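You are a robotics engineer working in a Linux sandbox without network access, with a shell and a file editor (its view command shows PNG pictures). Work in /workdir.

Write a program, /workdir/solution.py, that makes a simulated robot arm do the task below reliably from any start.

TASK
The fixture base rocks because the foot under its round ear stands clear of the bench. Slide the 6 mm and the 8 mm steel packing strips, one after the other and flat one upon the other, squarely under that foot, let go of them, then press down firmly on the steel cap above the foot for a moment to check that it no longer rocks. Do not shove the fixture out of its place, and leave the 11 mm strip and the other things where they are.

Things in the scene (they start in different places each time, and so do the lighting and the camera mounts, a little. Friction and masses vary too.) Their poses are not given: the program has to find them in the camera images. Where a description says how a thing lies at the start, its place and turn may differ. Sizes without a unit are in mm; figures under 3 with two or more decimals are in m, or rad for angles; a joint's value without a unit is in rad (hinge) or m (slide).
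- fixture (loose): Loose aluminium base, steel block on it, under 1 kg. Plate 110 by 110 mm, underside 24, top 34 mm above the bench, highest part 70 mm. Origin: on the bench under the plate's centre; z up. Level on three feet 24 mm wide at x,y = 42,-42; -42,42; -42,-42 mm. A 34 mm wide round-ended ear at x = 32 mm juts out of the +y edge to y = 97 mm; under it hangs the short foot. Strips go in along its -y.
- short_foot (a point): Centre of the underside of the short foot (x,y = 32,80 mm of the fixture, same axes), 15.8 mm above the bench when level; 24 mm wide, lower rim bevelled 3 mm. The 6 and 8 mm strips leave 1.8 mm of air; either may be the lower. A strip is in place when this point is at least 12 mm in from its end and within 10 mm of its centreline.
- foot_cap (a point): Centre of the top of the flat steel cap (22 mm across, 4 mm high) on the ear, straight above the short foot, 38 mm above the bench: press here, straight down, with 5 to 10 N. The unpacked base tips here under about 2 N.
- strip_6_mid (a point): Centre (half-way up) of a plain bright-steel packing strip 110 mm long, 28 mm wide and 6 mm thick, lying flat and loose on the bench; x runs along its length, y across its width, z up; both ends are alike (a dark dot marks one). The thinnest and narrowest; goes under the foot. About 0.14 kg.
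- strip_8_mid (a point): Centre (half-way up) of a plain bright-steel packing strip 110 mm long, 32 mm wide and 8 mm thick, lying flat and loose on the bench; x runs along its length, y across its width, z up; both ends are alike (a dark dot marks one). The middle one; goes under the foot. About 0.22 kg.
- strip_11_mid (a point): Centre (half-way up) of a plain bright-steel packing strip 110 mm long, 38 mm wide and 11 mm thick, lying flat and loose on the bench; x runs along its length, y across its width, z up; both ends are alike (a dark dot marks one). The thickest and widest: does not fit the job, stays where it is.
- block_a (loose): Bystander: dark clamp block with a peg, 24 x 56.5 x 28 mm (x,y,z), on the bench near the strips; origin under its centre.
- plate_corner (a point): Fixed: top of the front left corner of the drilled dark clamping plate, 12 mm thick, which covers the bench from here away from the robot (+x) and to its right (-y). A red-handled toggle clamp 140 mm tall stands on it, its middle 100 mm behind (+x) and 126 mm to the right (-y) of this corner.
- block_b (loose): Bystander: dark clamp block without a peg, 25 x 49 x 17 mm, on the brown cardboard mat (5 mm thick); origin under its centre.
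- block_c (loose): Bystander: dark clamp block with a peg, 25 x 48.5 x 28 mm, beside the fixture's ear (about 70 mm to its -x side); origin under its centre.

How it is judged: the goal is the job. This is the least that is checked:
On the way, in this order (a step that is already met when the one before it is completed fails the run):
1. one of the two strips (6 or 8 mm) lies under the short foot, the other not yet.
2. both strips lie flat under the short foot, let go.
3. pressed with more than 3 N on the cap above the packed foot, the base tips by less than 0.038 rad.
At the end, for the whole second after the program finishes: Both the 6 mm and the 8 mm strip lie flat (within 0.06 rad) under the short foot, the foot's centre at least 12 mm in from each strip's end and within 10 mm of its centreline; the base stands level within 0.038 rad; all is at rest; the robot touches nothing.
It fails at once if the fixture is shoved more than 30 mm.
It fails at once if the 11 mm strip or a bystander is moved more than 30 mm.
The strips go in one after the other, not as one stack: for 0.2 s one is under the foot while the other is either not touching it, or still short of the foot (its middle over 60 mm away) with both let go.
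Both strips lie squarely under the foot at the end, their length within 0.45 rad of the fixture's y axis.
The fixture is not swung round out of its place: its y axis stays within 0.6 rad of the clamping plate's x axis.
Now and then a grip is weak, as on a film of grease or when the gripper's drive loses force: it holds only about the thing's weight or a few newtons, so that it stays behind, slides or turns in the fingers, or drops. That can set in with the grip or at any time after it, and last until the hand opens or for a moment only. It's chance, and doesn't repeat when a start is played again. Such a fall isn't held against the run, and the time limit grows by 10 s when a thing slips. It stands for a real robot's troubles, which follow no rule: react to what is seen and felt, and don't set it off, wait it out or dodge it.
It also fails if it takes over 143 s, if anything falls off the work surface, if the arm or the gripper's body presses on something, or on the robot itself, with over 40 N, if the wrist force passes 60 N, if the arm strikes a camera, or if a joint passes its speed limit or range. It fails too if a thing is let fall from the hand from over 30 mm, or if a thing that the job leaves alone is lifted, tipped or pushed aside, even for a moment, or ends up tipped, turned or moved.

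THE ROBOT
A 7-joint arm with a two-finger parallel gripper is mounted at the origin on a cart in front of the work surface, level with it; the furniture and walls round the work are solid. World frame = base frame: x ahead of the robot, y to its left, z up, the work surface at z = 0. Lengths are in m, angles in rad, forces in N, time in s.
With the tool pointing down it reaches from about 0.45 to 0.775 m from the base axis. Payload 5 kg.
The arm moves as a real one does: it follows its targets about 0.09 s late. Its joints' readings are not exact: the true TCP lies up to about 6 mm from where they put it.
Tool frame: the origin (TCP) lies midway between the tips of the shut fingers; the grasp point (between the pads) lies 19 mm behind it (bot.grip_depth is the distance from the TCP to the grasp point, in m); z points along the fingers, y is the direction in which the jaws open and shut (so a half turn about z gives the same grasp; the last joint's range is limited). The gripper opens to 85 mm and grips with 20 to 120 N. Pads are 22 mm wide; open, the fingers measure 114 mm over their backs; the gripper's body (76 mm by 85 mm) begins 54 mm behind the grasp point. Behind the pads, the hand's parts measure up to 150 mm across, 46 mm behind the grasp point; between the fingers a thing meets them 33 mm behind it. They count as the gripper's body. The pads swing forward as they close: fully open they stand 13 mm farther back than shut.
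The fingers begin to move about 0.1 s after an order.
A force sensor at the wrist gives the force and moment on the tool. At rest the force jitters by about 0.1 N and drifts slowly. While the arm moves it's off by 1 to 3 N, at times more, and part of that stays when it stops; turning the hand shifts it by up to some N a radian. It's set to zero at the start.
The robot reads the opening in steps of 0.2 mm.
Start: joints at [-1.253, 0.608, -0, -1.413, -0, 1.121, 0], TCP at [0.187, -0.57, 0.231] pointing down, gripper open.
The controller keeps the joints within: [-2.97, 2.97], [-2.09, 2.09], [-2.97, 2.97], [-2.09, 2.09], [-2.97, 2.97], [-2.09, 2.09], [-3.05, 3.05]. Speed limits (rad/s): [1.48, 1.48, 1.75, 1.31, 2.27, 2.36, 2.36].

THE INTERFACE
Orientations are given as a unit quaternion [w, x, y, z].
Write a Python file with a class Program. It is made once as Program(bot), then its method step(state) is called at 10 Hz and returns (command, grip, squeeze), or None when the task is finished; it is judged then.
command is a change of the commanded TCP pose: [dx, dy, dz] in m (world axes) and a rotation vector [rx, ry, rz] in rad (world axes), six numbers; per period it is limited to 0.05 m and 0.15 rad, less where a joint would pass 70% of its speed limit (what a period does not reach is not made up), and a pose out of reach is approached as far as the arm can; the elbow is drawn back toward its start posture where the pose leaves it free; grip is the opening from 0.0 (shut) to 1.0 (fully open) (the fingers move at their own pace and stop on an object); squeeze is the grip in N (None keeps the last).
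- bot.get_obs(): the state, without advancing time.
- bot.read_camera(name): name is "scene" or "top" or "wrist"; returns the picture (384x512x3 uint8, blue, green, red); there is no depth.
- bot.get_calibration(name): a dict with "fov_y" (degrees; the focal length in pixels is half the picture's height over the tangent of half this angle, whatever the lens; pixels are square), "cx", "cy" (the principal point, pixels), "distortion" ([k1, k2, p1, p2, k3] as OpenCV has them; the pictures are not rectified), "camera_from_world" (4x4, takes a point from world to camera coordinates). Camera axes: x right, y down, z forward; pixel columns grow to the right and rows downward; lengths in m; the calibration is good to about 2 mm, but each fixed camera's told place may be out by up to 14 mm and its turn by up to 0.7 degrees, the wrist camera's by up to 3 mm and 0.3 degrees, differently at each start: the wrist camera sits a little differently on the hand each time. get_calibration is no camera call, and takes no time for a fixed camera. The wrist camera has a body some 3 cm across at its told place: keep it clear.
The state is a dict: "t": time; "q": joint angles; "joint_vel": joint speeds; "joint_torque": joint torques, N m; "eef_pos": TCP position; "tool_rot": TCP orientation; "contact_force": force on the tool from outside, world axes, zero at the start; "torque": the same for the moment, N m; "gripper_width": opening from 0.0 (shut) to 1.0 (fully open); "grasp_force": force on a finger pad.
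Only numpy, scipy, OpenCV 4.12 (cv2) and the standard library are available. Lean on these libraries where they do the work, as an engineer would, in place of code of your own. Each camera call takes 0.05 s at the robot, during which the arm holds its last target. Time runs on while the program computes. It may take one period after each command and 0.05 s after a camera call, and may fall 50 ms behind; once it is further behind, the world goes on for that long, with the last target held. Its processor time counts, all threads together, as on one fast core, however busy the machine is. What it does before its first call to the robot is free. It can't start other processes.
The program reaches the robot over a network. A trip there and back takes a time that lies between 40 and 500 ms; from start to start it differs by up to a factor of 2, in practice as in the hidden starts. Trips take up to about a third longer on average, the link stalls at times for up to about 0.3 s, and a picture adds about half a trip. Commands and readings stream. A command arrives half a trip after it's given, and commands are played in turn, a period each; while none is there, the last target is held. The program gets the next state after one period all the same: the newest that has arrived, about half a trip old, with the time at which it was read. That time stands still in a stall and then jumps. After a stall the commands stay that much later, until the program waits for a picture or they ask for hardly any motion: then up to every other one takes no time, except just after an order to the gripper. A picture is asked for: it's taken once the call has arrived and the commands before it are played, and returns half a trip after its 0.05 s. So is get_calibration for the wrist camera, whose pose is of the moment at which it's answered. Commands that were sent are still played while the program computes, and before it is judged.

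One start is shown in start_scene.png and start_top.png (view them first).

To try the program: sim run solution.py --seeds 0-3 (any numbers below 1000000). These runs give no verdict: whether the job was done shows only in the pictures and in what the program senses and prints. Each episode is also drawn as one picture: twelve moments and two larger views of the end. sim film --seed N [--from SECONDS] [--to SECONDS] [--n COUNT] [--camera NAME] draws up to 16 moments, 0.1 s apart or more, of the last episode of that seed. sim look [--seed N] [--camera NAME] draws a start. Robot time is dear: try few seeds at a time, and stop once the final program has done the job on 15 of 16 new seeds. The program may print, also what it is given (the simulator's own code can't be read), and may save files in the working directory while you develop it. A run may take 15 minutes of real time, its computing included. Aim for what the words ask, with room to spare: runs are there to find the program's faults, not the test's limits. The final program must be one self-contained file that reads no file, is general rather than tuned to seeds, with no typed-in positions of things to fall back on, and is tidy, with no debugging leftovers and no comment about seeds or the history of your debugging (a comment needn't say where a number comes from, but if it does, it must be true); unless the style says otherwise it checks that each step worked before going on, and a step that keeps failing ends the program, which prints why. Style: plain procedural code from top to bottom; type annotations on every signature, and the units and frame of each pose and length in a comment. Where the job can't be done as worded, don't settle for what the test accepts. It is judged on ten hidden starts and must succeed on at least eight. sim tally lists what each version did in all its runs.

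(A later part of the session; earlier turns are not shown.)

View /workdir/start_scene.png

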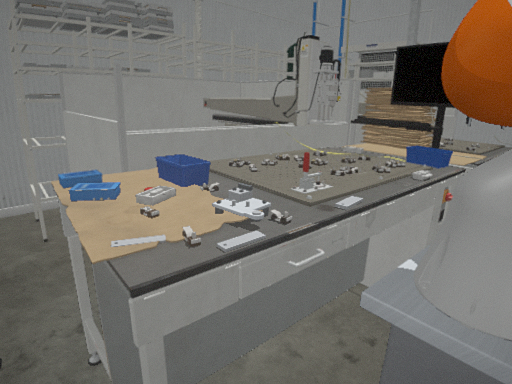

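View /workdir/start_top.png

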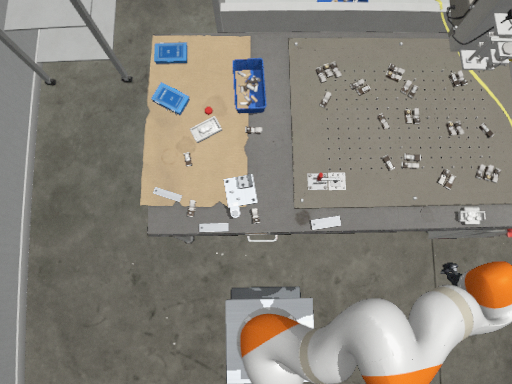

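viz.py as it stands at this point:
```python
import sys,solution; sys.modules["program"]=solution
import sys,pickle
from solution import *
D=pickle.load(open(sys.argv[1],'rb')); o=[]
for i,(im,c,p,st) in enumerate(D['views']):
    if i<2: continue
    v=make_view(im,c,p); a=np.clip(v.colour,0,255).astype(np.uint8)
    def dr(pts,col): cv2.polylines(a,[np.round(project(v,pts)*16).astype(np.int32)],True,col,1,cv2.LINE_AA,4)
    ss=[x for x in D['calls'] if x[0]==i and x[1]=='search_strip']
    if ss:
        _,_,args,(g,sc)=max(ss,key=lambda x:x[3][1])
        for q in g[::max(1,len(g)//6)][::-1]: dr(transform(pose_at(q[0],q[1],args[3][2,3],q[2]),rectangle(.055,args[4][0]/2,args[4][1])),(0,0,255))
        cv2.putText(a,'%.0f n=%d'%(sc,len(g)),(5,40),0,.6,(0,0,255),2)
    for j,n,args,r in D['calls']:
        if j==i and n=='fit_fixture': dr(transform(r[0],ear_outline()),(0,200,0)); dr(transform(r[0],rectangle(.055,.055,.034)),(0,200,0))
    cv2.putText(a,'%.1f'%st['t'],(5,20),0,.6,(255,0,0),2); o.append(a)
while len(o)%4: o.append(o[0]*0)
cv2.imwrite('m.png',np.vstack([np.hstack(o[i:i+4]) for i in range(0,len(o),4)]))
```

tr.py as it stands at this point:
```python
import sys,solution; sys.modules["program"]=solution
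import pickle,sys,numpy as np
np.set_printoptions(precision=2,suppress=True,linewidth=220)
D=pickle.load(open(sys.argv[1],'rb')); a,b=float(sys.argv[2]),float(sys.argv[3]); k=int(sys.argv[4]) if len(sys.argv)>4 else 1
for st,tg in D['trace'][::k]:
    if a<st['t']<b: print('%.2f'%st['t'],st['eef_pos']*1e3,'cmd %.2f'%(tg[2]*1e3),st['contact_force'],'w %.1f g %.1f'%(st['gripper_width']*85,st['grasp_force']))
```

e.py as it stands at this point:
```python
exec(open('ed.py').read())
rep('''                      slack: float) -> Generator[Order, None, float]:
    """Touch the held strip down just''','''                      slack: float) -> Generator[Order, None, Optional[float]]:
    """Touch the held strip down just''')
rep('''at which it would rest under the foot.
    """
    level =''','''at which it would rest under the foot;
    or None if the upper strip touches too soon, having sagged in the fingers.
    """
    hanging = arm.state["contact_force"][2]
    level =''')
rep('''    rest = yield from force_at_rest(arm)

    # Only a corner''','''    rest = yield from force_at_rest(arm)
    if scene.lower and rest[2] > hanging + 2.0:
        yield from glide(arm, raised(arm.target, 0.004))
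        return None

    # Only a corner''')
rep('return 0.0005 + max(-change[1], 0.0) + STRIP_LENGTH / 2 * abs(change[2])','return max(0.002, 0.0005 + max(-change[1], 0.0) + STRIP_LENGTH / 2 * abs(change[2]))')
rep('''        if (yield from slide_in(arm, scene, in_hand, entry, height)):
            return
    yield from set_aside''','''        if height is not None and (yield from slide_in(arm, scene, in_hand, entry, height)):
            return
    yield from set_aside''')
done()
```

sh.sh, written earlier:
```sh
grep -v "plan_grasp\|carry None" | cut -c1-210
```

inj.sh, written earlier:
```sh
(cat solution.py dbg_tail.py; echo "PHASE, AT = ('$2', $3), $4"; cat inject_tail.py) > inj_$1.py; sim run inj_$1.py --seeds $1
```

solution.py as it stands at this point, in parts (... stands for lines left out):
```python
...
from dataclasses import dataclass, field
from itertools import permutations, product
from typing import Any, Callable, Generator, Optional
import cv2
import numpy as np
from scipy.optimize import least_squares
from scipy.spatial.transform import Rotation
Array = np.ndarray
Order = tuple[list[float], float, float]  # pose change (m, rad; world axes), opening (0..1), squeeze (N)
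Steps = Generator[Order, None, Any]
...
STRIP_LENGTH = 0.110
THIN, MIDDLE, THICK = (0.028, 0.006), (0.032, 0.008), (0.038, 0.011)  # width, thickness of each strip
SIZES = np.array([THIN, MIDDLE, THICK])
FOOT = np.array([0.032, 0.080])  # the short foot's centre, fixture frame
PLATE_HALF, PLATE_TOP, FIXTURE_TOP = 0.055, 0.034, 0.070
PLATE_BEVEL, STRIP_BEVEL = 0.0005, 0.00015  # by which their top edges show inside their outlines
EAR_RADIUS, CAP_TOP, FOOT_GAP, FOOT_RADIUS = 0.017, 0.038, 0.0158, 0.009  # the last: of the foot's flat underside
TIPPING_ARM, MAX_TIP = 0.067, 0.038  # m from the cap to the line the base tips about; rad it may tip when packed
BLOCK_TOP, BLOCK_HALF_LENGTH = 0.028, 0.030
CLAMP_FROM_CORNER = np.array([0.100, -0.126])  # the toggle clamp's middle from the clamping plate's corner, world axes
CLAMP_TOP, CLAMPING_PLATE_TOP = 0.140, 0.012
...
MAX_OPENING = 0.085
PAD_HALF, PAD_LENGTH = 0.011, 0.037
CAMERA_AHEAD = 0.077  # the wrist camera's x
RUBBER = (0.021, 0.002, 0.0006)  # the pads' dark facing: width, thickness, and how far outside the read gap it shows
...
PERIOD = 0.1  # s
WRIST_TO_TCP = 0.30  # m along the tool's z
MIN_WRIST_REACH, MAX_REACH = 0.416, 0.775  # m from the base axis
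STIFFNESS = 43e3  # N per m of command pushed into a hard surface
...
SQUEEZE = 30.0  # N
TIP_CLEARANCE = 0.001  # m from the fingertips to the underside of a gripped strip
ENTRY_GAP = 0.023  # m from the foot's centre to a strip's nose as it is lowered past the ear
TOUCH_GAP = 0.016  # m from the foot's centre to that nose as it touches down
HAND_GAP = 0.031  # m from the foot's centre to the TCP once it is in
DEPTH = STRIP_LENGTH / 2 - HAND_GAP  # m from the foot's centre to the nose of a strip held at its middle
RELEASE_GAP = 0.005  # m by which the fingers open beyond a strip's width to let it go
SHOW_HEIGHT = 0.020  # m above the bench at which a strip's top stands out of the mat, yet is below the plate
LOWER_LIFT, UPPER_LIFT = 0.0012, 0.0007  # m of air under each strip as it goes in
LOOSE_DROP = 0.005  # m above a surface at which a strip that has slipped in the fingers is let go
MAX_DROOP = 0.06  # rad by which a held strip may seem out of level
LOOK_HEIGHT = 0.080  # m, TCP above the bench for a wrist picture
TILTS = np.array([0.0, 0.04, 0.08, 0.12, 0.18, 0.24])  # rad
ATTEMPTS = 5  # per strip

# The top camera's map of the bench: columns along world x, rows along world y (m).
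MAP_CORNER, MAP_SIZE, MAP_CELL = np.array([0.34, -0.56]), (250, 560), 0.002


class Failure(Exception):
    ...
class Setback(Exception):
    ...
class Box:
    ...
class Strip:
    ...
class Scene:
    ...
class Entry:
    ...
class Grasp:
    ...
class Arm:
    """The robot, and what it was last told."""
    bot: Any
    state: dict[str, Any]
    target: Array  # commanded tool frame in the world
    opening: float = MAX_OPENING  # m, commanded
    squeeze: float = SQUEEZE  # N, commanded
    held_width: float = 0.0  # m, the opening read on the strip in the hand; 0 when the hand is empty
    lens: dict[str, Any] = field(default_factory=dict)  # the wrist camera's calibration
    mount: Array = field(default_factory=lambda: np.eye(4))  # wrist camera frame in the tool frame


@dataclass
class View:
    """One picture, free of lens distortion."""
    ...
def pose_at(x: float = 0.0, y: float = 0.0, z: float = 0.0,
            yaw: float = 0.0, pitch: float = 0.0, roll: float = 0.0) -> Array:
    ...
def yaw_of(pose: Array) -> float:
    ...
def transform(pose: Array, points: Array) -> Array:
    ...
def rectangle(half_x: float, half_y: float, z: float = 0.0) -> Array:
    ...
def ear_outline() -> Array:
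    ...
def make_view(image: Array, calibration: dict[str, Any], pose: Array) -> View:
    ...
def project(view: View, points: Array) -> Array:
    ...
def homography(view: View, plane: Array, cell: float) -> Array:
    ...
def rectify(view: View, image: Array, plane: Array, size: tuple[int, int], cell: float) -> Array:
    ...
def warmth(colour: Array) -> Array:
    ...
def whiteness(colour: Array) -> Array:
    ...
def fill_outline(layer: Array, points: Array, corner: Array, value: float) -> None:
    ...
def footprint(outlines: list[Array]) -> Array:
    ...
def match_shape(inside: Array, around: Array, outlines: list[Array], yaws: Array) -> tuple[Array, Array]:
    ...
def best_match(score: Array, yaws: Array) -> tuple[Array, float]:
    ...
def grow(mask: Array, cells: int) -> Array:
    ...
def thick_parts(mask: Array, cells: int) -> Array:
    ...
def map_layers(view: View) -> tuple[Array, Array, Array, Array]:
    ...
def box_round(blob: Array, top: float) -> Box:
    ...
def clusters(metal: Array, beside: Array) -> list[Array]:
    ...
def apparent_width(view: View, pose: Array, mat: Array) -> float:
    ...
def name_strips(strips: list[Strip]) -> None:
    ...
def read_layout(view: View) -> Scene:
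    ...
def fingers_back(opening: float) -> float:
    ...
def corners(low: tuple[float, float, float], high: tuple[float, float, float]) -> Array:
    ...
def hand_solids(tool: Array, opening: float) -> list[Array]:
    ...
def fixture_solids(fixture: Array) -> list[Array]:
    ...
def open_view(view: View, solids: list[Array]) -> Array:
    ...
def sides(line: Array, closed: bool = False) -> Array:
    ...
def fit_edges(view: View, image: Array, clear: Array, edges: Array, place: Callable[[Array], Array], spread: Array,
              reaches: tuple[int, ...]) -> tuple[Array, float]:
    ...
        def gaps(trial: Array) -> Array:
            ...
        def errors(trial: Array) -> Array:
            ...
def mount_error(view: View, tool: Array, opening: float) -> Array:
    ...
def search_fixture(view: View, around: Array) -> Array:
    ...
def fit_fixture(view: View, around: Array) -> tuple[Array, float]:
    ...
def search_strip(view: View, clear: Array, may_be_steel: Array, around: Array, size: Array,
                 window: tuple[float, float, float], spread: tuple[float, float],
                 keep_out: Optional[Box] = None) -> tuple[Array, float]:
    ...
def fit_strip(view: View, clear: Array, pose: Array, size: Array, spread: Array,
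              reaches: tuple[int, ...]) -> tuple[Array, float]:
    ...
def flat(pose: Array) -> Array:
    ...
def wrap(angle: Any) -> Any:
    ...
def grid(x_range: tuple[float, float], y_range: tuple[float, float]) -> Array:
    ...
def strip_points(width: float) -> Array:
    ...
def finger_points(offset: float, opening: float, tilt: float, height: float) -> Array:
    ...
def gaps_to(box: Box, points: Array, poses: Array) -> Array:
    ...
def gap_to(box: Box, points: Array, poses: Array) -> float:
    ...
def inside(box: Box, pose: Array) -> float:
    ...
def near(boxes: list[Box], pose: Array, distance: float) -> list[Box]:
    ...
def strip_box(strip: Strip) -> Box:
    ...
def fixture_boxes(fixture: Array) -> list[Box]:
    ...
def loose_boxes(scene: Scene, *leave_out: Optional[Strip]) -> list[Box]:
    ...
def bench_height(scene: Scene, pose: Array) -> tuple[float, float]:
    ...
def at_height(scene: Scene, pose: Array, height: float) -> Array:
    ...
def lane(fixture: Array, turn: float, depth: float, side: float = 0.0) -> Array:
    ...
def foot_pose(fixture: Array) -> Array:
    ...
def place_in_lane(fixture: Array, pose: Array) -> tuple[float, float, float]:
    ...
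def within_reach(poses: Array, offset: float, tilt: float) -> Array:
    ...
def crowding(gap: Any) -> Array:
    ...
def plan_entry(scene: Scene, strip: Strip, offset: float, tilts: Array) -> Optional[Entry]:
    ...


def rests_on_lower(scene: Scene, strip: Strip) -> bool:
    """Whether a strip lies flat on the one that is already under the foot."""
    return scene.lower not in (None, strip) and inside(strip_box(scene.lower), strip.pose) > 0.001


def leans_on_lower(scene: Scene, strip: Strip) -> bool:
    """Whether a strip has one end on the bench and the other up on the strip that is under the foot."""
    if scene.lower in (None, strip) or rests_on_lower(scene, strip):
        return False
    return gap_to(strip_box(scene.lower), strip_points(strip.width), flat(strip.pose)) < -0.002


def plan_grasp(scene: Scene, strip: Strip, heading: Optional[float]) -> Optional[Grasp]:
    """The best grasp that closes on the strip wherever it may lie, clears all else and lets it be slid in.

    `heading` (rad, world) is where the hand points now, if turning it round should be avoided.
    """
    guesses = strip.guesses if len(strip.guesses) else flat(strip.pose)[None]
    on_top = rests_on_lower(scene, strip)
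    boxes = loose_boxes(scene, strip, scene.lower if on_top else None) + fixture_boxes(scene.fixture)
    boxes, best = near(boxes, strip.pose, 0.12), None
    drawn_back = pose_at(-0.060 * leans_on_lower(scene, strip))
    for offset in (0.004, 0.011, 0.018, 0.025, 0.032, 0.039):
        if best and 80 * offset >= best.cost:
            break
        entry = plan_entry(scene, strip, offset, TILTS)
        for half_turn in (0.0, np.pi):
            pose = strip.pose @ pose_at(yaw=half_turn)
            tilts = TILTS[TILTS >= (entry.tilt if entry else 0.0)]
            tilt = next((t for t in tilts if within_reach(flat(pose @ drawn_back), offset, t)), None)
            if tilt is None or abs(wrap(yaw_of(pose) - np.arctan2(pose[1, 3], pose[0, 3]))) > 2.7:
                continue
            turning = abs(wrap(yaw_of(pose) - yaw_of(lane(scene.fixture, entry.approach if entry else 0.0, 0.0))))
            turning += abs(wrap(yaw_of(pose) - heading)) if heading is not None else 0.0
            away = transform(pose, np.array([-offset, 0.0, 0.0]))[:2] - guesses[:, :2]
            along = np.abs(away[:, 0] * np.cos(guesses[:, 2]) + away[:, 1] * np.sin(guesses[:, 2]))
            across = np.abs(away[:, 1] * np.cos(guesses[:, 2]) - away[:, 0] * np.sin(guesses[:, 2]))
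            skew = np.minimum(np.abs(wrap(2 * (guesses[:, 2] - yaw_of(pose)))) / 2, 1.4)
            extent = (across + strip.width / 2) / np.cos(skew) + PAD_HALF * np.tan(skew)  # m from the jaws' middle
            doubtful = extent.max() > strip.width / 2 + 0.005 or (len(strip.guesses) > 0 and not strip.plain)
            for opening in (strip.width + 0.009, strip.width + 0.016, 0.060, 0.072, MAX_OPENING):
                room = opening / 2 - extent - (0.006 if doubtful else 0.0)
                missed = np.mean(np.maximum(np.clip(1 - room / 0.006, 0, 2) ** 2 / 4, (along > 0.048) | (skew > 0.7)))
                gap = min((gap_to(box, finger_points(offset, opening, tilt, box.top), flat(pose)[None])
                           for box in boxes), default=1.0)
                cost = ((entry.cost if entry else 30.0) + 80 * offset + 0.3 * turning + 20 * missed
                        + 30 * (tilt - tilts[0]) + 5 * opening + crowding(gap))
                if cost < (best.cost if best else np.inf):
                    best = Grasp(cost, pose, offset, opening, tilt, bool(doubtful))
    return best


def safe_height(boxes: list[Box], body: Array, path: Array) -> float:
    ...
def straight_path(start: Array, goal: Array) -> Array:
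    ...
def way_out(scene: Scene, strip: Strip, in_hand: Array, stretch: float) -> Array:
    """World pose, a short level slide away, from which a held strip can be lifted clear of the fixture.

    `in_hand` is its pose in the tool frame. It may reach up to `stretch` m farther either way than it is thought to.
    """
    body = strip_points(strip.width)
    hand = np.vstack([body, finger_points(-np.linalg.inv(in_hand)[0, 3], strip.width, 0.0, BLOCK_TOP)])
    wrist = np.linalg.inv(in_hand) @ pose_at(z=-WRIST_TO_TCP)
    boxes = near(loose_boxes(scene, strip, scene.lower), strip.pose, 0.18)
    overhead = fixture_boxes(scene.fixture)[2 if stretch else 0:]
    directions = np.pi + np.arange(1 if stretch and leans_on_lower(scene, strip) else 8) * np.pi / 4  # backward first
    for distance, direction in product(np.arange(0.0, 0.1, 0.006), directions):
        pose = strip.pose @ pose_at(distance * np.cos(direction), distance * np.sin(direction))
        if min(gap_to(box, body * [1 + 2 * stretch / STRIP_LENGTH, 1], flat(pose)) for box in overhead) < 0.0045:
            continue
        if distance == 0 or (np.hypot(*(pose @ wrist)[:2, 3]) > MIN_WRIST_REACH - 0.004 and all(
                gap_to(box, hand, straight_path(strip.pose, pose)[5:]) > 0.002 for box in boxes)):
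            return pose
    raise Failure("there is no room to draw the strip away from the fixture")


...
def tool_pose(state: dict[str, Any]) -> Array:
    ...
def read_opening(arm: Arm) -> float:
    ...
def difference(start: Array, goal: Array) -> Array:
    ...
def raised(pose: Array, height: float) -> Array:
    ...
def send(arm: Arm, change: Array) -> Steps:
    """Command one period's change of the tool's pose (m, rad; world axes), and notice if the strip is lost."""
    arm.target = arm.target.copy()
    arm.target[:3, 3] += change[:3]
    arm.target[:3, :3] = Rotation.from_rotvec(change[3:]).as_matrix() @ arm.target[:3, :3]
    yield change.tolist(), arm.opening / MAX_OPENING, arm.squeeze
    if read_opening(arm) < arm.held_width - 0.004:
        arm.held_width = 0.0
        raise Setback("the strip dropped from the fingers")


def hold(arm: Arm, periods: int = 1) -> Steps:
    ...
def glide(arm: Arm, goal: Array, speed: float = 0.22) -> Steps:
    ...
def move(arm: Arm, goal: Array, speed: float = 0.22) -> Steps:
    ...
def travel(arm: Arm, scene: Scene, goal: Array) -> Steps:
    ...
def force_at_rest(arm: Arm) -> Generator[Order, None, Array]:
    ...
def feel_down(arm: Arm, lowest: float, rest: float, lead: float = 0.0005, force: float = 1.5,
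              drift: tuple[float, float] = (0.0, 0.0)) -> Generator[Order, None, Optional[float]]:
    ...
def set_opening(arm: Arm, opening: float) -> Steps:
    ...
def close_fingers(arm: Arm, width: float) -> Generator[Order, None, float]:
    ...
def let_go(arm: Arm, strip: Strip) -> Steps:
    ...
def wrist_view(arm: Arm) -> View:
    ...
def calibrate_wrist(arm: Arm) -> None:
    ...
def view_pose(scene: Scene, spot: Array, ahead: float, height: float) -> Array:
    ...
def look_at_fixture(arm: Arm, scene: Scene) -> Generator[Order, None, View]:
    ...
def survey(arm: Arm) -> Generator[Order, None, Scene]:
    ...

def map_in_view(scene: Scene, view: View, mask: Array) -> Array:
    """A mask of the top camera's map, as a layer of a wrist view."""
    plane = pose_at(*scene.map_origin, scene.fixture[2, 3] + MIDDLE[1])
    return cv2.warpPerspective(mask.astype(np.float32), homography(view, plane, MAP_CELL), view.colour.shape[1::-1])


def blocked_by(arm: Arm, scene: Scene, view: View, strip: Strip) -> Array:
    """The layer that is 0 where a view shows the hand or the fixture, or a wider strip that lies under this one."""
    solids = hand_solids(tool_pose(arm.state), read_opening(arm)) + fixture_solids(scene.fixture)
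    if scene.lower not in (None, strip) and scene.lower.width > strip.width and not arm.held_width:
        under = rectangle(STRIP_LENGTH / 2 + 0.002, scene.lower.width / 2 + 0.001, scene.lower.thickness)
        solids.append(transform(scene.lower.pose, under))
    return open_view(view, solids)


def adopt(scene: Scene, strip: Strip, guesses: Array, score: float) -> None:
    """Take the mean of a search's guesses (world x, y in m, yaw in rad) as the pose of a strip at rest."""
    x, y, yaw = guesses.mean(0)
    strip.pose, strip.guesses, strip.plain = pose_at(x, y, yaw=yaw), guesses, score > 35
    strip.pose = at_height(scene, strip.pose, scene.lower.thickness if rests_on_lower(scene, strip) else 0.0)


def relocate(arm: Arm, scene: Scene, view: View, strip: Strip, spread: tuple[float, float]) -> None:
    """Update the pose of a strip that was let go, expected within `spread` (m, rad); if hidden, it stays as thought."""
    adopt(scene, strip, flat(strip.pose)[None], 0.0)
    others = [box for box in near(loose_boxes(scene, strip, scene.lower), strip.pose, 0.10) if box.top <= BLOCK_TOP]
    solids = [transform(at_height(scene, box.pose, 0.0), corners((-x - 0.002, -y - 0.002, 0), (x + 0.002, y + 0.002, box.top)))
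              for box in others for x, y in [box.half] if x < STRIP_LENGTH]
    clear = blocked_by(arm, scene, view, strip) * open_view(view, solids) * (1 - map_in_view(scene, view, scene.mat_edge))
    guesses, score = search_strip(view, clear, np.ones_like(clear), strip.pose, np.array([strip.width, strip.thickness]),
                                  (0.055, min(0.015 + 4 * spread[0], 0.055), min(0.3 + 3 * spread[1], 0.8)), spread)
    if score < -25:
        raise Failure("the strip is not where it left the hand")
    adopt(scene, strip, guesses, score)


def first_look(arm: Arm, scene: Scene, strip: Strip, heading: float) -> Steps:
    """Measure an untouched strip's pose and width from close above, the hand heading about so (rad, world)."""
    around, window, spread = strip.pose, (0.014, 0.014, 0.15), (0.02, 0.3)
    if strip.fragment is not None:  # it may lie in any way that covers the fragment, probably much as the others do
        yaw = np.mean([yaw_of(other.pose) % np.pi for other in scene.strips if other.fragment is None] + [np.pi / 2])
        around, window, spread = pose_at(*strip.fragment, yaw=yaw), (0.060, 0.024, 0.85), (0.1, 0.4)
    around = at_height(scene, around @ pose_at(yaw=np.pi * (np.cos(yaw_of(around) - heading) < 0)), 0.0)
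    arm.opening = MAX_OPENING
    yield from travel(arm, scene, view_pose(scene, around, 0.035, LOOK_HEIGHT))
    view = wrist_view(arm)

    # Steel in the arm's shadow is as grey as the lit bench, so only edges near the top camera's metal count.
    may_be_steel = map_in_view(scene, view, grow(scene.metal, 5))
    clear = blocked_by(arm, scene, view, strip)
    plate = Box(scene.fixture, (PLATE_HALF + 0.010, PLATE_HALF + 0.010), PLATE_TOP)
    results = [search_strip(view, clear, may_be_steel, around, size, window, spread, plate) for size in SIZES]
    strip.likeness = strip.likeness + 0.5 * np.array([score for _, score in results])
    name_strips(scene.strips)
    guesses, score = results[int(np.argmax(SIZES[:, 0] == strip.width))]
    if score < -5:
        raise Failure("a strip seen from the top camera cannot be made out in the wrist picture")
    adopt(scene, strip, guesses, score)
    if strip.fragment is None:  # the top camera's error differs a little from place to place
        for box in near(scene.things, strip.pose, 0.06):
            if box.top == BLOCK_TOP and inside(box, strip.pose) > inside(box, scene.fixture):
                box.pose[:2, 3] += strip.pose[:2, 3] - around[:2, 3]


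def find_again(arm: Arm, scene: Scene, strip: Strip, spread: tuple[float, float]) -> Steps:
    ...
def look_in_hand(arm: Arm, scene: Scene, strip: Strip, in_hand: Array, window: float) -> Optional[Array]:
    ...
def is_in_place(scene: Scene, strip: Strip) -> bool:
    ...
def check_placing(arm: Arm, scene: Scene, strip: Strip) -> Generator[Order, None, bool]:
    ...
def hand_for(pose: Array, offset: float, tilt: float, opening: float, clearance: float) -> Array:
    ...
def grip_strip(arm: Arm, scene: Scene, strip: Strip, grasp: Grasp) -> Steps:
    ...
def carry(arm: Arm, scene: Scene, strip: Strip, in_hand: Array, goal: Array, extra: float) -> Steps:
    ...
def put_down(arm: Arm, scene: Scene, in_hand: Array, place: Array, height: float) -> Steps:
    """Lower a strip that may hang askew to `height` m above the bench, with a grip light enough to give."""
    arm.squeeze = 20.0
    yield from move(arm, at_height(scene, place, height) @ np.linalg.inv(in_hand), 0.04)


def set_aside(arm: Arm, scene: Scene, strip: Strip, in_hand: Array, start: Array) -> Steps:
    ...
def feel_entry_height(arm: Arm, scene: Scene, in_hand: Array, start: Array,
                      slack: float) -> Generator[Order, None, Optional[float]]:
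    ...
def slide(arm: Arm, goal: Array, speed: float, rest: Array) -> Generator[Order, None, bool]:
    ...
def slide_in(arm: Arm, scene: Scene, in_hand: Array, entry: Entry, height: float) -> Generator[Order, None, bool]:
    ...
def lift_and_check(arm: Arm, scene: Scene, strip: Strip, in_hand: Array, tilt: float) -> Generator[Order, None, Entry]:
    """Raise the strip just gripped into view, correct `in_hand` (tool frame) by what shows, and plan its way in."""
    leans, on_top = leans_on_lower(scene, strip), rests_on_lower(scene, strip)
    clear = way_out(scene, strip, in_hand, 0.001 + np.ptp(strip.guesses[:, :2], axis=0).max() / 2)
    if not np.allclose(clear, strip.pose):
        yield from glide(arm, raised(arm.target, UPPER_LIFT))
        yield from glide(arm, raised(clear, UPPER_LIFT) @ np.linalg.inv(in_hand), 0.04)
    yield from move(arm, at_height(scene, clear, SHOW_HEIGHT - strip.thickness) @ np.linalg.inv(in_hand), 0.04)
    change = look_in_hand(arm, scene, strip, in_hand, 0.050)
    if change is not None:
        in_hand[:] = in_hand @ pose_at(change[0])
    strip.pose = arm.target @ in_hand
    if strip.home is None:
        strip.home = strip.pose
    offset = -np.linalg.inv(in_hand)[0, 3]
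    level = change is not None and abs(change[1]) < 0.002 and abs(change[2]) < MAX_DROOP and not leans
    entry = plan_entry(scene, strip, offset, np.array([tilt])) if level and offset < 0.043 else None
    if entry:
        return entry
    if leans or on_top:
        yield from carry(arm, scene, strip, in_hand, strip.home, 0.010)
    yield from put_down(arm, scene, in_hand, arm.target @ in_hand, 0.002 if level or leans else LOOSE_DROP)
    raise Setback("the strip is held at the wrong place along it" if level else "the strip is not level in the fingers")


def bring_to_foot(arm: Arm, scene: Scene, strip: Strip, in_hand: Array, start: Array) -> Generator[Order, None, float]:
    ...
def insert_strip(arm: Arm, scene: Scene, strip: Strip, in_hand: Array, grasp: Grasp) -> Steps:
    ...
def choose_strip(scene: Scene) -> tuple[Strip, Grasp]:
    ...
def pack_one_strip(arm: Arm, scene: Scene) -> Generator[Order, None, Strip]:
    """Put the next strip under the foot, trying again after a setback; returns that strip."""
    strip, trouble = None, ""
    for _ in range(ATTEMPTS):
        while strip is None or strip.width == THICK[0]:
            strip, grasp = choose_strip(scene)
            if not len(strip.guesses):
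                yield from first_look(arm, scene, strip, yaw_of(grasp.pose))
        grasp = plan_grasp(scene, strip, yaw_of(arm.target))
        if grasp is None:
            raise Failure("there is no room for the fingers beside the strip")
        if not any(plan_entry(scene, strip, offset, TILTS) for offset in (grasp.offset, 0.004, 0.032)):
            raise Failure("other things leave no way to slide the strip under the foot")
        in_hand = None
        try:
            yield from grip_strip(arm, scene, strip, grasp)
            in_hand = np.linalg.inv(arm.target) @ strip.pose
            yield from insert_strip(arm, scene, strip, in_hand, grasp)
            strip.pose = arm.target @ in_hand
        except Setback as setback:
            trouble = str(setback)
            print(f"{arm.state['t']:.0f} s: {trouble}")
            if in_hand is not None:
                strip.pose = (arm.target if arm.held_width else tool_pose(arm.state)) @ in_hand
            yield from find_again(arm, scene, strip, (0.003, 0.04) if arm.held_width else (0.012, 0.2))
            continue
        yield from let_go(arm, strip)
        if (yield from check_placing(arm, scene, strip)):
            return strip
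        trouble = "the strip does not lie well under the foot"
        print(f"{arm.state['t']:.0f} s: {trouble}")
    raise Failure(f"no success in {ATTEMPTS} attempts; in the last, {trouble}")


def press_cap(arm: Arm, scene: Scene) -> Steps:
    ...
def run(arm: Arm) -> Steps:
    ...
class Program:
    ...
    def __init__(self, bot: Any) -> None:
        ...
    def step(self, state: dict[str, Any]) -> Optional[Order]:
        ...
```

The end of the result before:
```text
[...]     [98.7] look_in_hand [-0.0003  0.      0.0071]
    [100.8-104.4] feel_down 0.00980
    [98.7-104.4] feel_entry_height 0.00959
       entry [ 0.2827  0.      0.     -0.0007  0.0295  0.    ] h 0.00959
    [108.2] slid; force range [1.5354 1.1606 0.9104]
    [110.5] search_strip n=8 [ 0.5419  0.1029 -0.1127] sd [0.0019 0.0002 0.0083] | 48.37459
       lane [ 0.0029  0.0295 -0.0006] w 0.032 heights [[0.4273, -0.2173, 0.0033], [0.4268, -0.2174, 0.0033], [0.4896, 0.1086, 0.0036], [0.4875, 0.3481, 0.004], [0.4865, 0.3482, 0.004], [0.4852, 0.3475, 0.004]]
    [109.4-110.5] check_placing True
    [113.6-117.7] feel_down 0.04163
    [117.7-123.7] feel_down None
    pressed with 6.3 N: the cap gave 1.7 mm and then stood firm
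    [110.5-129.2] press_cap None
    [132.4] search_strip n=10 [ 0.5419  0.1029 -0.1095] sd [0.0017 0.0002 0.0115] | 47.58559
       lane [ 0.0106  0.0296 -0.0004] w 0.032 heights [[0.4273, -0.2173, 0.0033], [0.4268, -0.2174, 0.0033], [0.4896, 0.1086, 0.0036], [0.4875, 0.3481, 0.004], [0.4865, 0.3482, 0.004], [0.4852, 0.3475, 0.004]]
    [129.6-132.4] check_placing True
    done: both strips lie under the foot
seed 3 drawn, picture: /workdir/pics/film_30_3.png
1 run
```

```bash
cd /workdir && python3 viz.py d/r_17992204798_4210.pkl; python3 tr.py d/r_17992204798_4210.pkl 50.5 53 1; python3 tr.py d/r_17992206031_4231.pkl 17 18.6 1; python3 tr.py d/r_17992202879_4184.pkl 53.5 60 2
```

View /workdir/m.png

```text
50.54 [478.89 363.7   54.18] cmd 54.00 [ 1.05  1.06 -1.98] w 30.8 g 29.9
50.66 [476.24 350.13  54.13] cmd 53.94 [ 0.23  0.62 -1.72] w 30.8 g 29.9
50.75 [473.59 336.62  54.1 ] cmd 53.87 [-0.1   1.32 -1.89] w 30.8 g 29.9
50.86 [469.89 317.77  54.04] cmd 53.79 [-0.11  0.33 -1.65] w 30.8 g 29.9
50.97 [465.66 296.3   53.98] cmd 53.72 [ 1.09 -0.05 -1.56] w 30.8 g 29.9
51.07 [461.38 274.66  53.92] cmd 53.66 [ 0.16  0.12 -1.25] w 30.8 g 29.9
51.15 [457.6  255.64  53.87] cmd 53.59 [-0.02  0.62 -2.22] w 30.8 g 29.9
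51.24 [453.3  234.04  53.81] cmd 53.53 [ 0.66  0.29 -1.42] w 30.8 g 29.9
51.34 [448.53 210.14  53.74] cmd 53.48 [ 0.49  0.77 -1.77] w 30.8 g 29.9
51.46 [443.05 182.55  53.7 ] cmd 53.44 [-0.47  0.22  0.53] w 34.7 g 0.0
51.56 [438.47 159.72  53.64] cmd 53.40 [ 0.53  0.46 -0.6 ] w 34.9 g 0.0
51.63 [435.19 143.4   53.6 ] cmd 53.38 [-0.7  -1.26  0.48] w 34.9 g 0.0
51.74 [430.78 121.56  53.53] cmd 53.36 [ 0.8   0.59 -0.78] w 34.9 g 0.0
51.87 [426.33  99.56  53.47] cmd 53.36 [-0.01 -0.75  0.28] w 34.9 g 0.0
51.91 [425.03  93.09  53.45] cmd 53.36 [-0.04 -0.64 -0.55] w 32.4 g 0.0
51.91 [425.03  93.09  53.45] cmd 53.36 [-0.04 -0.64 -0.55] w 32.4 g 0.0
52.15 [419.49  65.81  53.38] cmd 53.36 [ 0.54 -1.4   0.1 ] w 0.2 g 0.0
52.27 [418.36  59.93  53.38] cmd 53.36 [-0.03 -0.88 -0.04] w 0.0 g 0.0
52.37 [418.02  58.58  53.36] cmd 53.36 [ 0.05  0.49 -0.24] w 0.0 g 0.0
52.40 [417.9   58.13  53.36] cmd 53.36 [ 0.46 -0.4   0.03] w 0.0 g 0.0
52.49 [417.78  57.5   53.35] cmd 53.36 [-0.09  0.16  0.03] w 0.0 g 0.0
52.64 [417.77  57.46  53.36] cmd 53.36 [ 0.34  0.21 -0.13] w 0.0 g 0.0
52.69 [417.77  57.46  53.36] cmd 53.36 [ 0.17  0.24 -0.25] w 3.5 g 0.0
52.81 [417.78  57.47  53.36] cmd 53.36 [ 0.19  0.16 -0.22] w 20.6 g 0.0
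52.81 [417.78  57.47  53.36] cmd 53.36 [ 0.19  0.16 -0.22] w 20.6 g 0.0
17.04 [ 427.36 -217.35    3.92] cmd 5.86 [-0.1  -0.42  0.6 ] w 26.7 g 30.4
17.11 [ 427.35 -217.35    3.87] cmd 10.81 [-0.22 -0.12  2.61] w 26.7 g 30.7
17.30 [ 427.29 -217.32    3.8 ] cmd 15.76 [-0.05 -0.25 -0.53] w 27.3 g 15.0
17.42 [ 427.29 -217.32    3.8 ] cmd 17.81 [ 0.09 -0.18 -0.53] w 27.3 g 15.0
17.49 [ 427.29 -217.32    3.8 ] cmd 17.81 [ 0.03 -0.06 -0.51] w 27.3 g 15.0
17.59 [ 427.23 -217.28    4.1 ] cmd 17.81 [ 0.09  0.04 -2.  ] w 27.3 g 14.8
17.71 [ 427.2  -217.26    6.88] cmd 17.81 [ 0.39  0.21 -1.67] w 27.3 g 13.0
17.82 [ 427.26 -217.3    11.94] cmd 17.81 [ 0.12  0.13 -0.45] w 20.2 g 0.0
17.91 [ 427.33 -217.37   15.75] cmd 17.81 [-0.45 -0.17 -0.27] w 5.5 g 0.0
18.01 [ 427.36 -217.35   17.58] cmd 17.81 [ 0.03 -0.23 -0.19] w 0.0 g 0.0
18.12 [ 427.32 -217.31   17.81] cmd 17.81 [-0.35 -0.51 -0.31] w 0.0 g 0.0
18.22 [ 427.29 -217.32   17.81] cmd 17.81 [ 0.21 -0.55 -0.39] w 0.0 g 0.0
18.32 [ 427.29 -217.31   17.81] cmd 17.81 [ 0.09 -0.38 -0.52] w 0.0 g 0.0
18.36 [ 427.29 -217.31   17.81] cmd 17.81 [ 0.06 -0.05 -0.38] w 2.4 g 0.0
18.46 [ 427.29 -217.31   17.81] cmd 17.81 [ 0.07 -0.28 -0.55] w 16.9 g 0.0
18.58 [ 427.29 -217.31   17.81] cmd 22.58 [ 0.2  -0.72 -0.6 ] w 32.9 g 0.0
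53.60 [413.49 279.98   3.7 ] cmd 3.57 [-1.39 -0.86  8.09] w 30.8 g 29.2
53.87 [413.49 279.98   3.7 ] cmd 12.57 [-1.34 -0.69  8.2 ] w 30.8 g 29.2
54.06 [413.5  279.98   3.7 ] cmd 15.57 [-1.29 -0.66  8.02] w 30.8 g 29.2
54.23 [413.5  279.99   3.7 ] cmd 15.57 [-1.23 -0.88  8.13] w 30.8 g 29.2
54.46 [413.34 279.86   6.94] cmd 15.57 [ 0.08  0.04 -2.32] w 30.8 g 30.0
54.67 [413.48 279.97  15.11] cmd 15.57 [ 0.11 -0.33 -1.34] w 30.8 g 30.0
55.64 [413.4  279.92  15.52] cmd 8.57 [-0.05 -0.33 -2.05] w 29.8 g 30.3
55.83 [413.4  279.92  15.52] cmd 8.57 [ 0.09 -0.46 -2.09] w 29.8 g 30.3
56.05 [413.46 279.95  15.28] cmd 8.57 [ 0.26  0.02 -0.69] w 29.8 g 30.3
56.22 [413.42 279.93  11.46] cmd 8.57 [-0.05  0.06 -1.3 ] w 29.8 g 30.3
56.44 [413.42 279.93   8.73] cmd 8.57 [-2.45 -1.32 11.76] w 29.8 g 32.5
56.59 [413.44 279.92   8.73] cmd 8.57 [-2.38 -1.6  11.7 ] w 29.8 g 32.5
56.74 [413.41 279.96   8.73] cmd 8.57 [-2.66 -1.21 11.39] w 29.8 g 32.5
56.90 [413.42 279.94   8.73] cmd 8.57 [-2.38 -1.26 11.54] w 29.8 g 32.5
57.25 [413.44 279.91   8.73] cmd 8.57 [-2.18 -1.77 11.37] w 29.8 g 32.5
57.44 [413.44 279.91   8.73] cmd 8.57 [-2.42 -1.57 11.54] w 29.8 g 32.5
57.53 [413.44 279.91   8.73] cmd 8.57 [-2.12 -1.67 11.52] w 29.8 g 32.5
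57.84 [413.44 279.91   8.73] cmd 8.57 [-2.11 -1.77 11.42] w 29.8 g 32.5
58.05 [413.46 279.93   8.65] cmd 8.57 [-3.27 -2.72 16.99] w 29.8 g 33.3
58.17 [413.46 279.93   8.65] cmd 8.57 [-3.41 -2.67 16.95] w 29.8 g 33.3
58.42 [413.46 279.93   8.65] cmd 8.57 [-3.28 -2.7  16.82] w 29.8 g 33.3
58.64 [413.46 279.93   8.65] cmd 8.57 [-3.36 -2.59 17.05] w 29.8 g 33.3
58.82 [413.46 279.93   8.65] cmd 8.57 [-3.31 -2.86 16.99] w 29.8 g 33.3
59.01 [413.46 279.93   8.65] cmd 8.57 [-3.25 -2.61 16.91] w 29.8 g 33.3
59.24 [413.46 279.94   8.61] cmd 8.57 [-3.6  -3.52 19.57] w 29.8 g 33.7
59.35 [413.46 279.94   8.61] cmd 8.57 [-3.52 -3.34 19.51] w 29.8 g 33.7
59.60 [413.47 279.94   8.61] cmd 8.57 [-3.74 -3.02 19.78] w 29.8 g 33.7
59.85 [413.47 279.94   8.61] cmd 8.57 [-3.92 -3.16 19.72] w 29.8 g 33.7
59.95 [413.5  280.     8.46] cmd 8.57 [0.21 0.15 0.39] w 35.7 g 0.0
```

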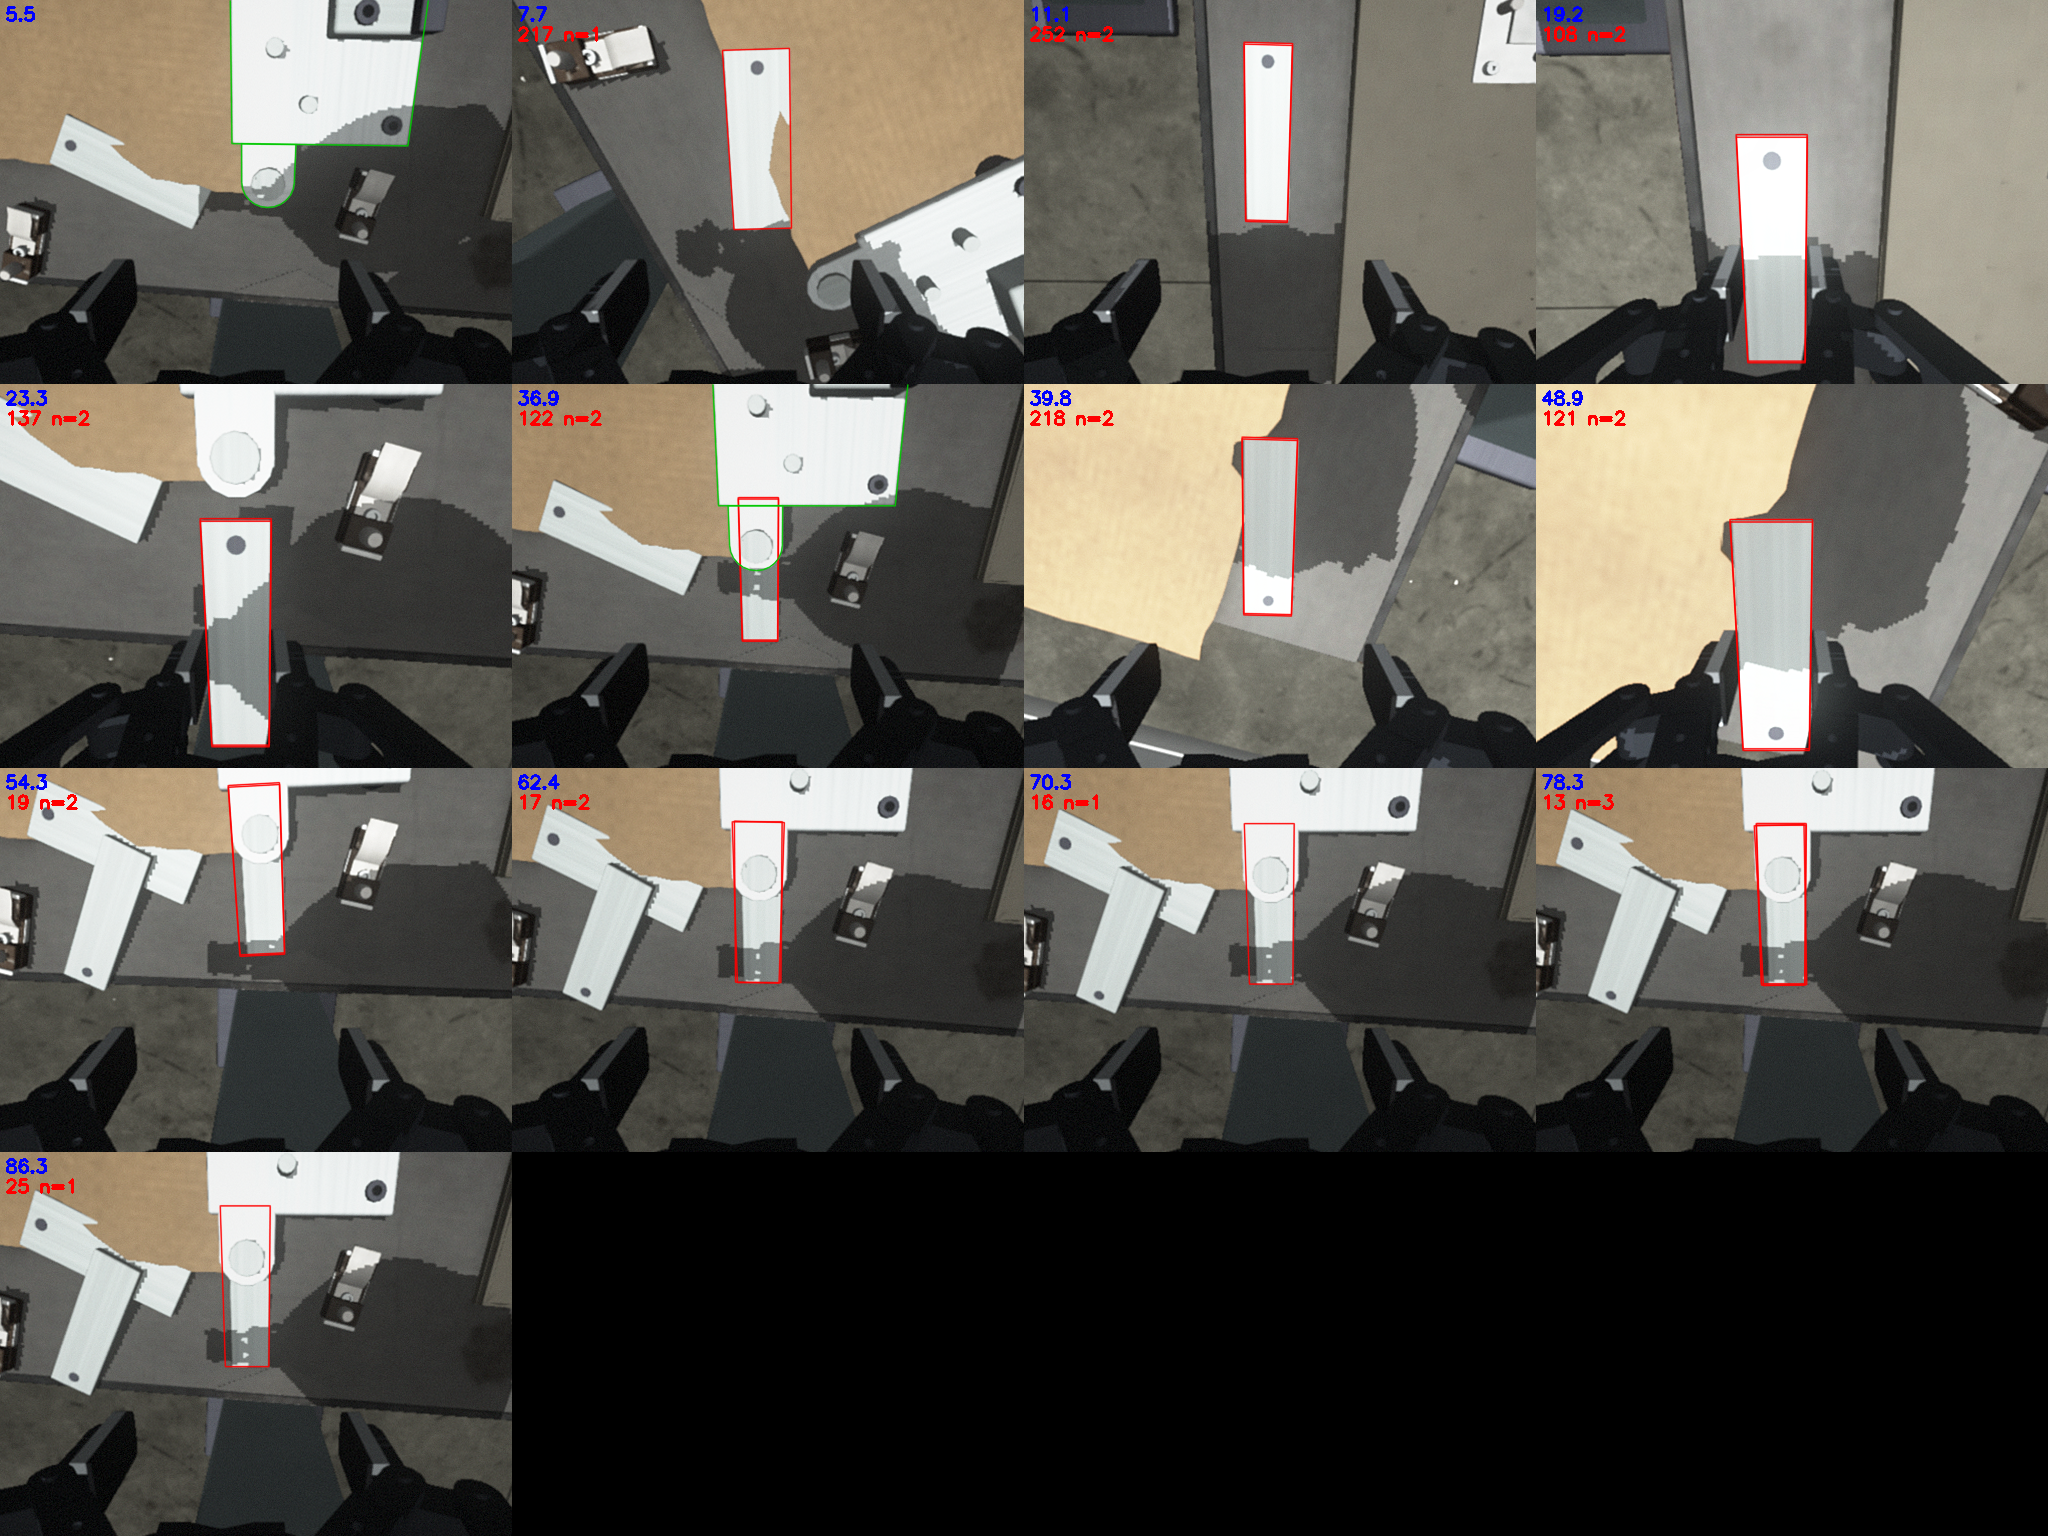

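```bash
cd /workdir && cat > e.py <<'EOF'
exec(open('ed.py').read())
rep('''    lens: dict''','''    last_grip: Array = field(default_factory=lambda: np.eye(4))  # world tool pose as the pads last felt something
    lens: dict''')
rep('''    yield change.tolist(), arm.opening / MAX_OPENING, arm.squeeze
''','''    gripping = arm.state["grasp_force"] > 2.0
    yield change.tolist(), arm.opening / MAX_OPENING, arm.squeeze
    if gripping:
        arm.last_grip = tool_pose(arm.state)
''')
rep('(arm.target if arm.held_width else tool_pose(arm.state)) @ in_hand','(arm.target if arm.held_width else arm.last_grip) @ in_hand')
cut('def leans_on_lower(','def plan_grasp(','''def leans(scene: Scene, strip: Strip) -> bool:
    """Whether a strip has one end on the bench and the other up on another strip."""
    return not rests_on_lower(scene, strip) and any(
        gap_to(strip_box(other), strip_points(strip.width), flat(strip.pose)) < -0.002
        for other in scene.strips if other is not strip and len(other.guesses) + (other.fragment is None))


''')
rep("len(other.guesses) + (other.fragment is None))","(other.fragment is None or other.plain))")
rep('leans_on_lower(scene, strip)','leans(scene, strip)')
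rep('leans, on_top = leans(scene, strip), rests_on_lower(scene, strip)','leaning, on_top = leans(scene, strip), rests_on_lower(scene, strip)')
rep('and not leans\n','and not leaning\n')
rep('if leans or on_top:','if leaning or on_top:')
rep('0.002 if level or leans else','0.002 if level else')
rep('LOOSE_DROP = 0.005','LOOSE_DROP = 0.007')
rep('yield from move(arm, at_height(scene, place, height) @ np.linalg.inv(in_hand), 0.04)','yield from glide(arm, at_height(scene, place, height) @ np.linalg.inv(in_hand), 0.04)\n    yield from hold(arm)')
cut('def blocked_by(','def adopt(','''def blocked_by(arm: Arm, scene: Scene, view: View, boxes: list[Box]) -> Array:
    """The layer that is 0 where a view shows the hand, the fixture, or one of these boxes, and 1 elsewhere."""
    solids = hand_solids(tool_pose(arm.state), read_opening(arm)) + fixture_solids(scene.fixture)
    for box in boxes:
        x, y = np.add(box.half, 0.0015)
        solids.append(transform(at_height(scene, box.pose, 0.0), corners((-x, -y, 0.0), (x, y, box.top))))
    return open_view(view, solids)


''')
cut('def relocate(','def first_look(','''def relocate(arm: Arm, scene: Scene, view: View, strip: Strip, spread: tuple[float, float]) -> None:
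    """Update the pose of a strip that was let go, expected within `spread` (m, rad); if hidden, it stays as thought."""
    adopt(scene, strip, flat(strip.pose)[None], 0.0)
    size, off_mat_edge = np.array([strip.width, strip.thickness]), 1 - map_in_view(scene, view, scene.mat_edge)
    others = [box for box in near(loose_boxes(scene, strip), strip.pose, 0.25) if box.half[0] < STRIP_LENGTH]
    covers_lower = rests_on_lower(scene, strip) and strip.width > scene.lower.width
    clear = off_mat_edge * blocked_by(arm, scene, view, [box for box in others
                                                         if not (covers_lower and box.pose is scene.lower.pose)])
    window = (0.055, min(0.015 + 4 * spread[0], 0.055), min(0.3 + 3 * spread[1], 0.8))
    guesses, score = search_strip(view, clear, np.ones_like(clear), strip.pose, size, window, spread)
    if score < PLAIN and spread[0] > 0.01:  # it may have bounced or slid away
        clear = off_mat_edge * blocked_by(arm, scene, view, others)
        far = search_strip(view, clear, np.ones_like(clear), strip.pose, size, (0.090, 0.120, 0.9), (0.1, 0.5))
        guesses, score = far if far[1] > 1.5 * PLAIN else (guesses, score)
    if score < -25:
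        raise Failure("the strip is not where it left the hand")
    adopt(scene, strip, guesses, score)


''')
rep('guesses, score > 35','guesses, score > PLAIN')
rep('ATTEMPTS = 5','''PLAIN = 35.0  # the score, in mm of edge, above which a picture shows a strip beyond doubt
ATTEMPTS = 5''')
rep('''    clear = blocked_by(arm, scene, view, strip)
    plate =''','''    clear = blocked_by(arm, scene, view, [strip_box(scene.lower)] if scene.lower else [])
    plate =''')
rep('clear = blocked_by(arm, scene, view, strip)','clear = blocked_by(arm, scene, view, [])')
rep('''            yield from find_again(arm, scene, strip, (0.003, 0.04) if arm.held_width else (0.012, 0.2))''','''            yield from find_again(arm, scene, strip, (0.003, 0.04) if arm.held_width else (0.012, 0.2))''')
done()
EOF
python3 e.py; grep -n "blocked_by" solution.py; sed -i 's/_F\[.left.\] = True, 5/_F["left"] = True, LEN/' inject_tail.py; sed -i "s/PHASE, AT = ('\$2', \$3), \$4/PHASE, AT, LEN = ('\$2', \$3), \$4, \$5/" inj.sh; cat inj.sh; grep -n LEN inject_tail.py;  (bash inj.sh 38 carry 2 16 5 ) | tee log.txt | bash sh.sh | grep -v "mount_err\|fit_fix"
```

```text
1032:def blocked_by(arm: Arm, scene: Scene, view: View, boxes: list[Box]) -> Array:
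1054:    clear = off_mat_edge * blocked_by(arm, scene, view, [box for box in others
1059:        clear = off_mat_edge * blocked_by(arm, scene, view, others)
1080:    clear = blocked_by(arm, scene, view, [strip_box(scene.lower)] if scene.lower else [])
1109:    clear = blocked_by(arm, scene, view, [])
(cat solution.py dbg_tail.py; echo "PHASE, AT, LEN = ('$2', $3), $4, $5"; cat inject_tail.py) > inj_$1.py; sim run inj_$1.py --seeds $1
18:        if not _F['done'] and _F['phase'] == PHASE and _F['n'] == AT: _F['done'], _F["left"] = True, LEN; print('INJECT', st['t'])
seed 38: ran (122.37 s, 1.33 s of it while the program computed)
  peaks (forces smoothed over 0.04 s; joint_speed as a share of its limit): {'wrist_N': 22.27, 'joint_speed': 0.68}
  printed:
    d/r_17992208311_4340.pkl
    [7.7] search_strip n=2 [0.4869 0.1609 1.1758] sd [0.0002 0.0005 0.    ] | 80.75003
    [7.7] search_strip n=1 [0.4887 0.1601 1.1758] sd [0. 0. 0.] | 122.00351
    [7.7] search_strip n=1 [0.4915 0.1589 1.1758] sd [0. 0. 0.] | 219.15653
    [11.1] search_strip n=1 [ 0.4284 -0.3322  1.5458] sd [0. 0. 0.] | 245.87080
    [11.1] search_strip n=2 [ 0.4314 -0.3323  1.5458] sd [0.0025 0.0001 0.    ] | 71.13329
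    [11.1] search_strip n=2 [ 0.4344 -0.3333  1.5458] sd [0.0055 0.0001 0.    ] | 40.46716
    [14.1-16.4] feel_down 0.00143
    [17.0-18.1] close_fingers 0.02673
    [19.2] search_strip n=1 [ 0.4284 -0.3322  1.5458] sd [0. 0. 0.] | 106.63740
    [19.2] look_in_hand [ 0.0007  0.0011 -0.0109]
    [23.1] search_strip n=1 [0.422  0.0573 0.068 ] sd [0. 0. 0.] | 135.45585
    [23.1] look_in_hand [-0.0007 -0.0003  0.0086]
    [25.6-31.6] feel_down 0.00368
    [23.1-31.6] feel_entry_height 0.00313
       entry [0.     0.     0.     0.     0.0287 0.    ] h 0.00313
    [34.5] slid; force range [1.0236 1.0587 0.9023]
    [36.7] search_strip n=1 [0.4726 0.061  0.0662] sd [0. 0. 0.] | 124.68200
       lane [-0.0002  0.0274 -0.001 ] w 0.028 heights [[0.4283, -0.3362, 0.0037], [0.4221, 0.0576, 0.0031]]
    [35.6-36.7] check_placing True
    [39.5] search_strip n=2 [ 0.4847  0.3753 -1.2958] sd [0.0019 0.0005 0.    ] | 63.14135
    [39.5] search_strip n=2 [ 0.4827  0.3747 -1.2958] sd [0.0001 0.0005 0.    ] | 229.41314
    [39.5] search_strip n=1 [ 0.4859  0.3746 -1.2958] sd [0. 0. 0.] | 91.38034
    [42.4-45.7] feel_down 0.00119
    [46.4-47.3] close_fingers 0.03081
    48 s: the strip dropped from the fingers
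    [50.2] search_strip n=1 [ 0.482   0.374  -1.2958] sd [0. 0. 0.] | 220.35849
    [53.4-54.5] feel_down 0.00124
    [55.2-56.1] close_fingers 0.03081
    [56.9] search_strip n=2 [ 0.4815  0.3718 -1.2958] sd [0.0001 0.0005 0.    ] | 87.81219
    [56.9] look_in_hand [ 0.0002 -0.0047  0.041 ]
    58 s: the strip is not level in the fingers
    [60.0] search_strip n=1 [ 0.4811  0.3735 -1.2958] sd [0. 0. 0.] | 215.45722
    [62.9-64.2] feel_down 0.00123
    [65.0-66.1] close_fingers 0.03081
    [67.0] search_strip n=2 [ 0.481   0.3735 -1.2958] sd [0.0001 0.0005 0.    ] | 120.46641
    [67.0] look_in_hand [0.     0.     0.0163]
    INJECT 68.975
    70 s: the strip dropped from the fingers
    [72.8] search_strip n=2 [ 0.4411  0.1678 -0.4322] sd [0.0005 0.0002 0.    ] | 155.52984
    [76.1-77.9] feel_down 0.00033
    [78.7-79.6] close_fingers 0.03101
    [80.4] search_strip n=1 [ 0.4379  0.1692 -0.4322] sd [0. 0. 0.] | 30.19552
    [80.4] look_in_hand [ 0.0011  0.0068 -0.1238]
    84 s: the strip is not level in the fingers
    [86.0] search_strip n=1 [ 0.4817  0.3747 -1.2708] sd [0. 0. 0.] | 217.29819
    [89.1-90.4] feel_down 0.00122
    [91.1-92.1] close_fingers 0.03081
    [93.1] search_strip n=2 [ 0.482   0.3737 -1.2708] sd [0.0001 0.0005 0.    ] | 121.05253
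    [93.1] look_in_hand [ 0.0007 -0.0001  0.0125]
    [96.7] search_strip n=1 [0.4214 0.0567 0.065 ] sd [0. 0. 0.] | 123.77956
    [96.7] look_in_hand [-0.0001 -0.0003  0.005 ]
    [99.0-102.0] feel_down 0.00937
    [96.7-102.0] feel_entry_height 0.00915
       entry [ 0.4049  0.      0.     -0.001   0.0287  0.    ] h 0.00915
    [105.6] slid; force range [0.9418 1.0088 0.9829]
    [107.7] search_strip n=2 [0.474  0.061  0.0664] sd [0.0005 0.     0.    ] | 128.62345
       lane [-0.0002  0.0283 -0.0008] w 0.032 heights [[0.4283, -0.3362, 0.0037], [0.4221, 0.0576, 0.0031], [0.4818, 0.3781, 0.0041], [0.4809, 0.3778, 0.0041], [0.48, 0.3773, 0.0041], [0.437, 0.1696, 0.0032], [
    [106.6-107.7] check_placing True
    [110.5-112.9] feel_down 0.04114
    [112.9-115.2] feel_down None
    pressed with 6.3 N: the cap gave 1.6 mm and then stood firm
    [107.7-118.9] press_cap None
    [120.3] search_strip n=1 [0.4735 0.061  0.0664] sd [0. 0. 0.] | 129.66990
       lane [ 0.0003  0.0283 -0.0009] w 0.032 heights [[0.4283, -0.3362, 0.0037], [0.4221, 0.0576, 0.0031], [0.4818, 0.3781, 0.0041], [0.4809, 0.3778, 0.0041], [0.48, 0.3773, 0.0041], [0.437, 0.1696, 0.0032], [
    [119.2-120.3] check_placing True
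    done: both strips lie under the foot
seed 38 drawn, picture: /workdir/pics/film_31_38.png
1 run
```

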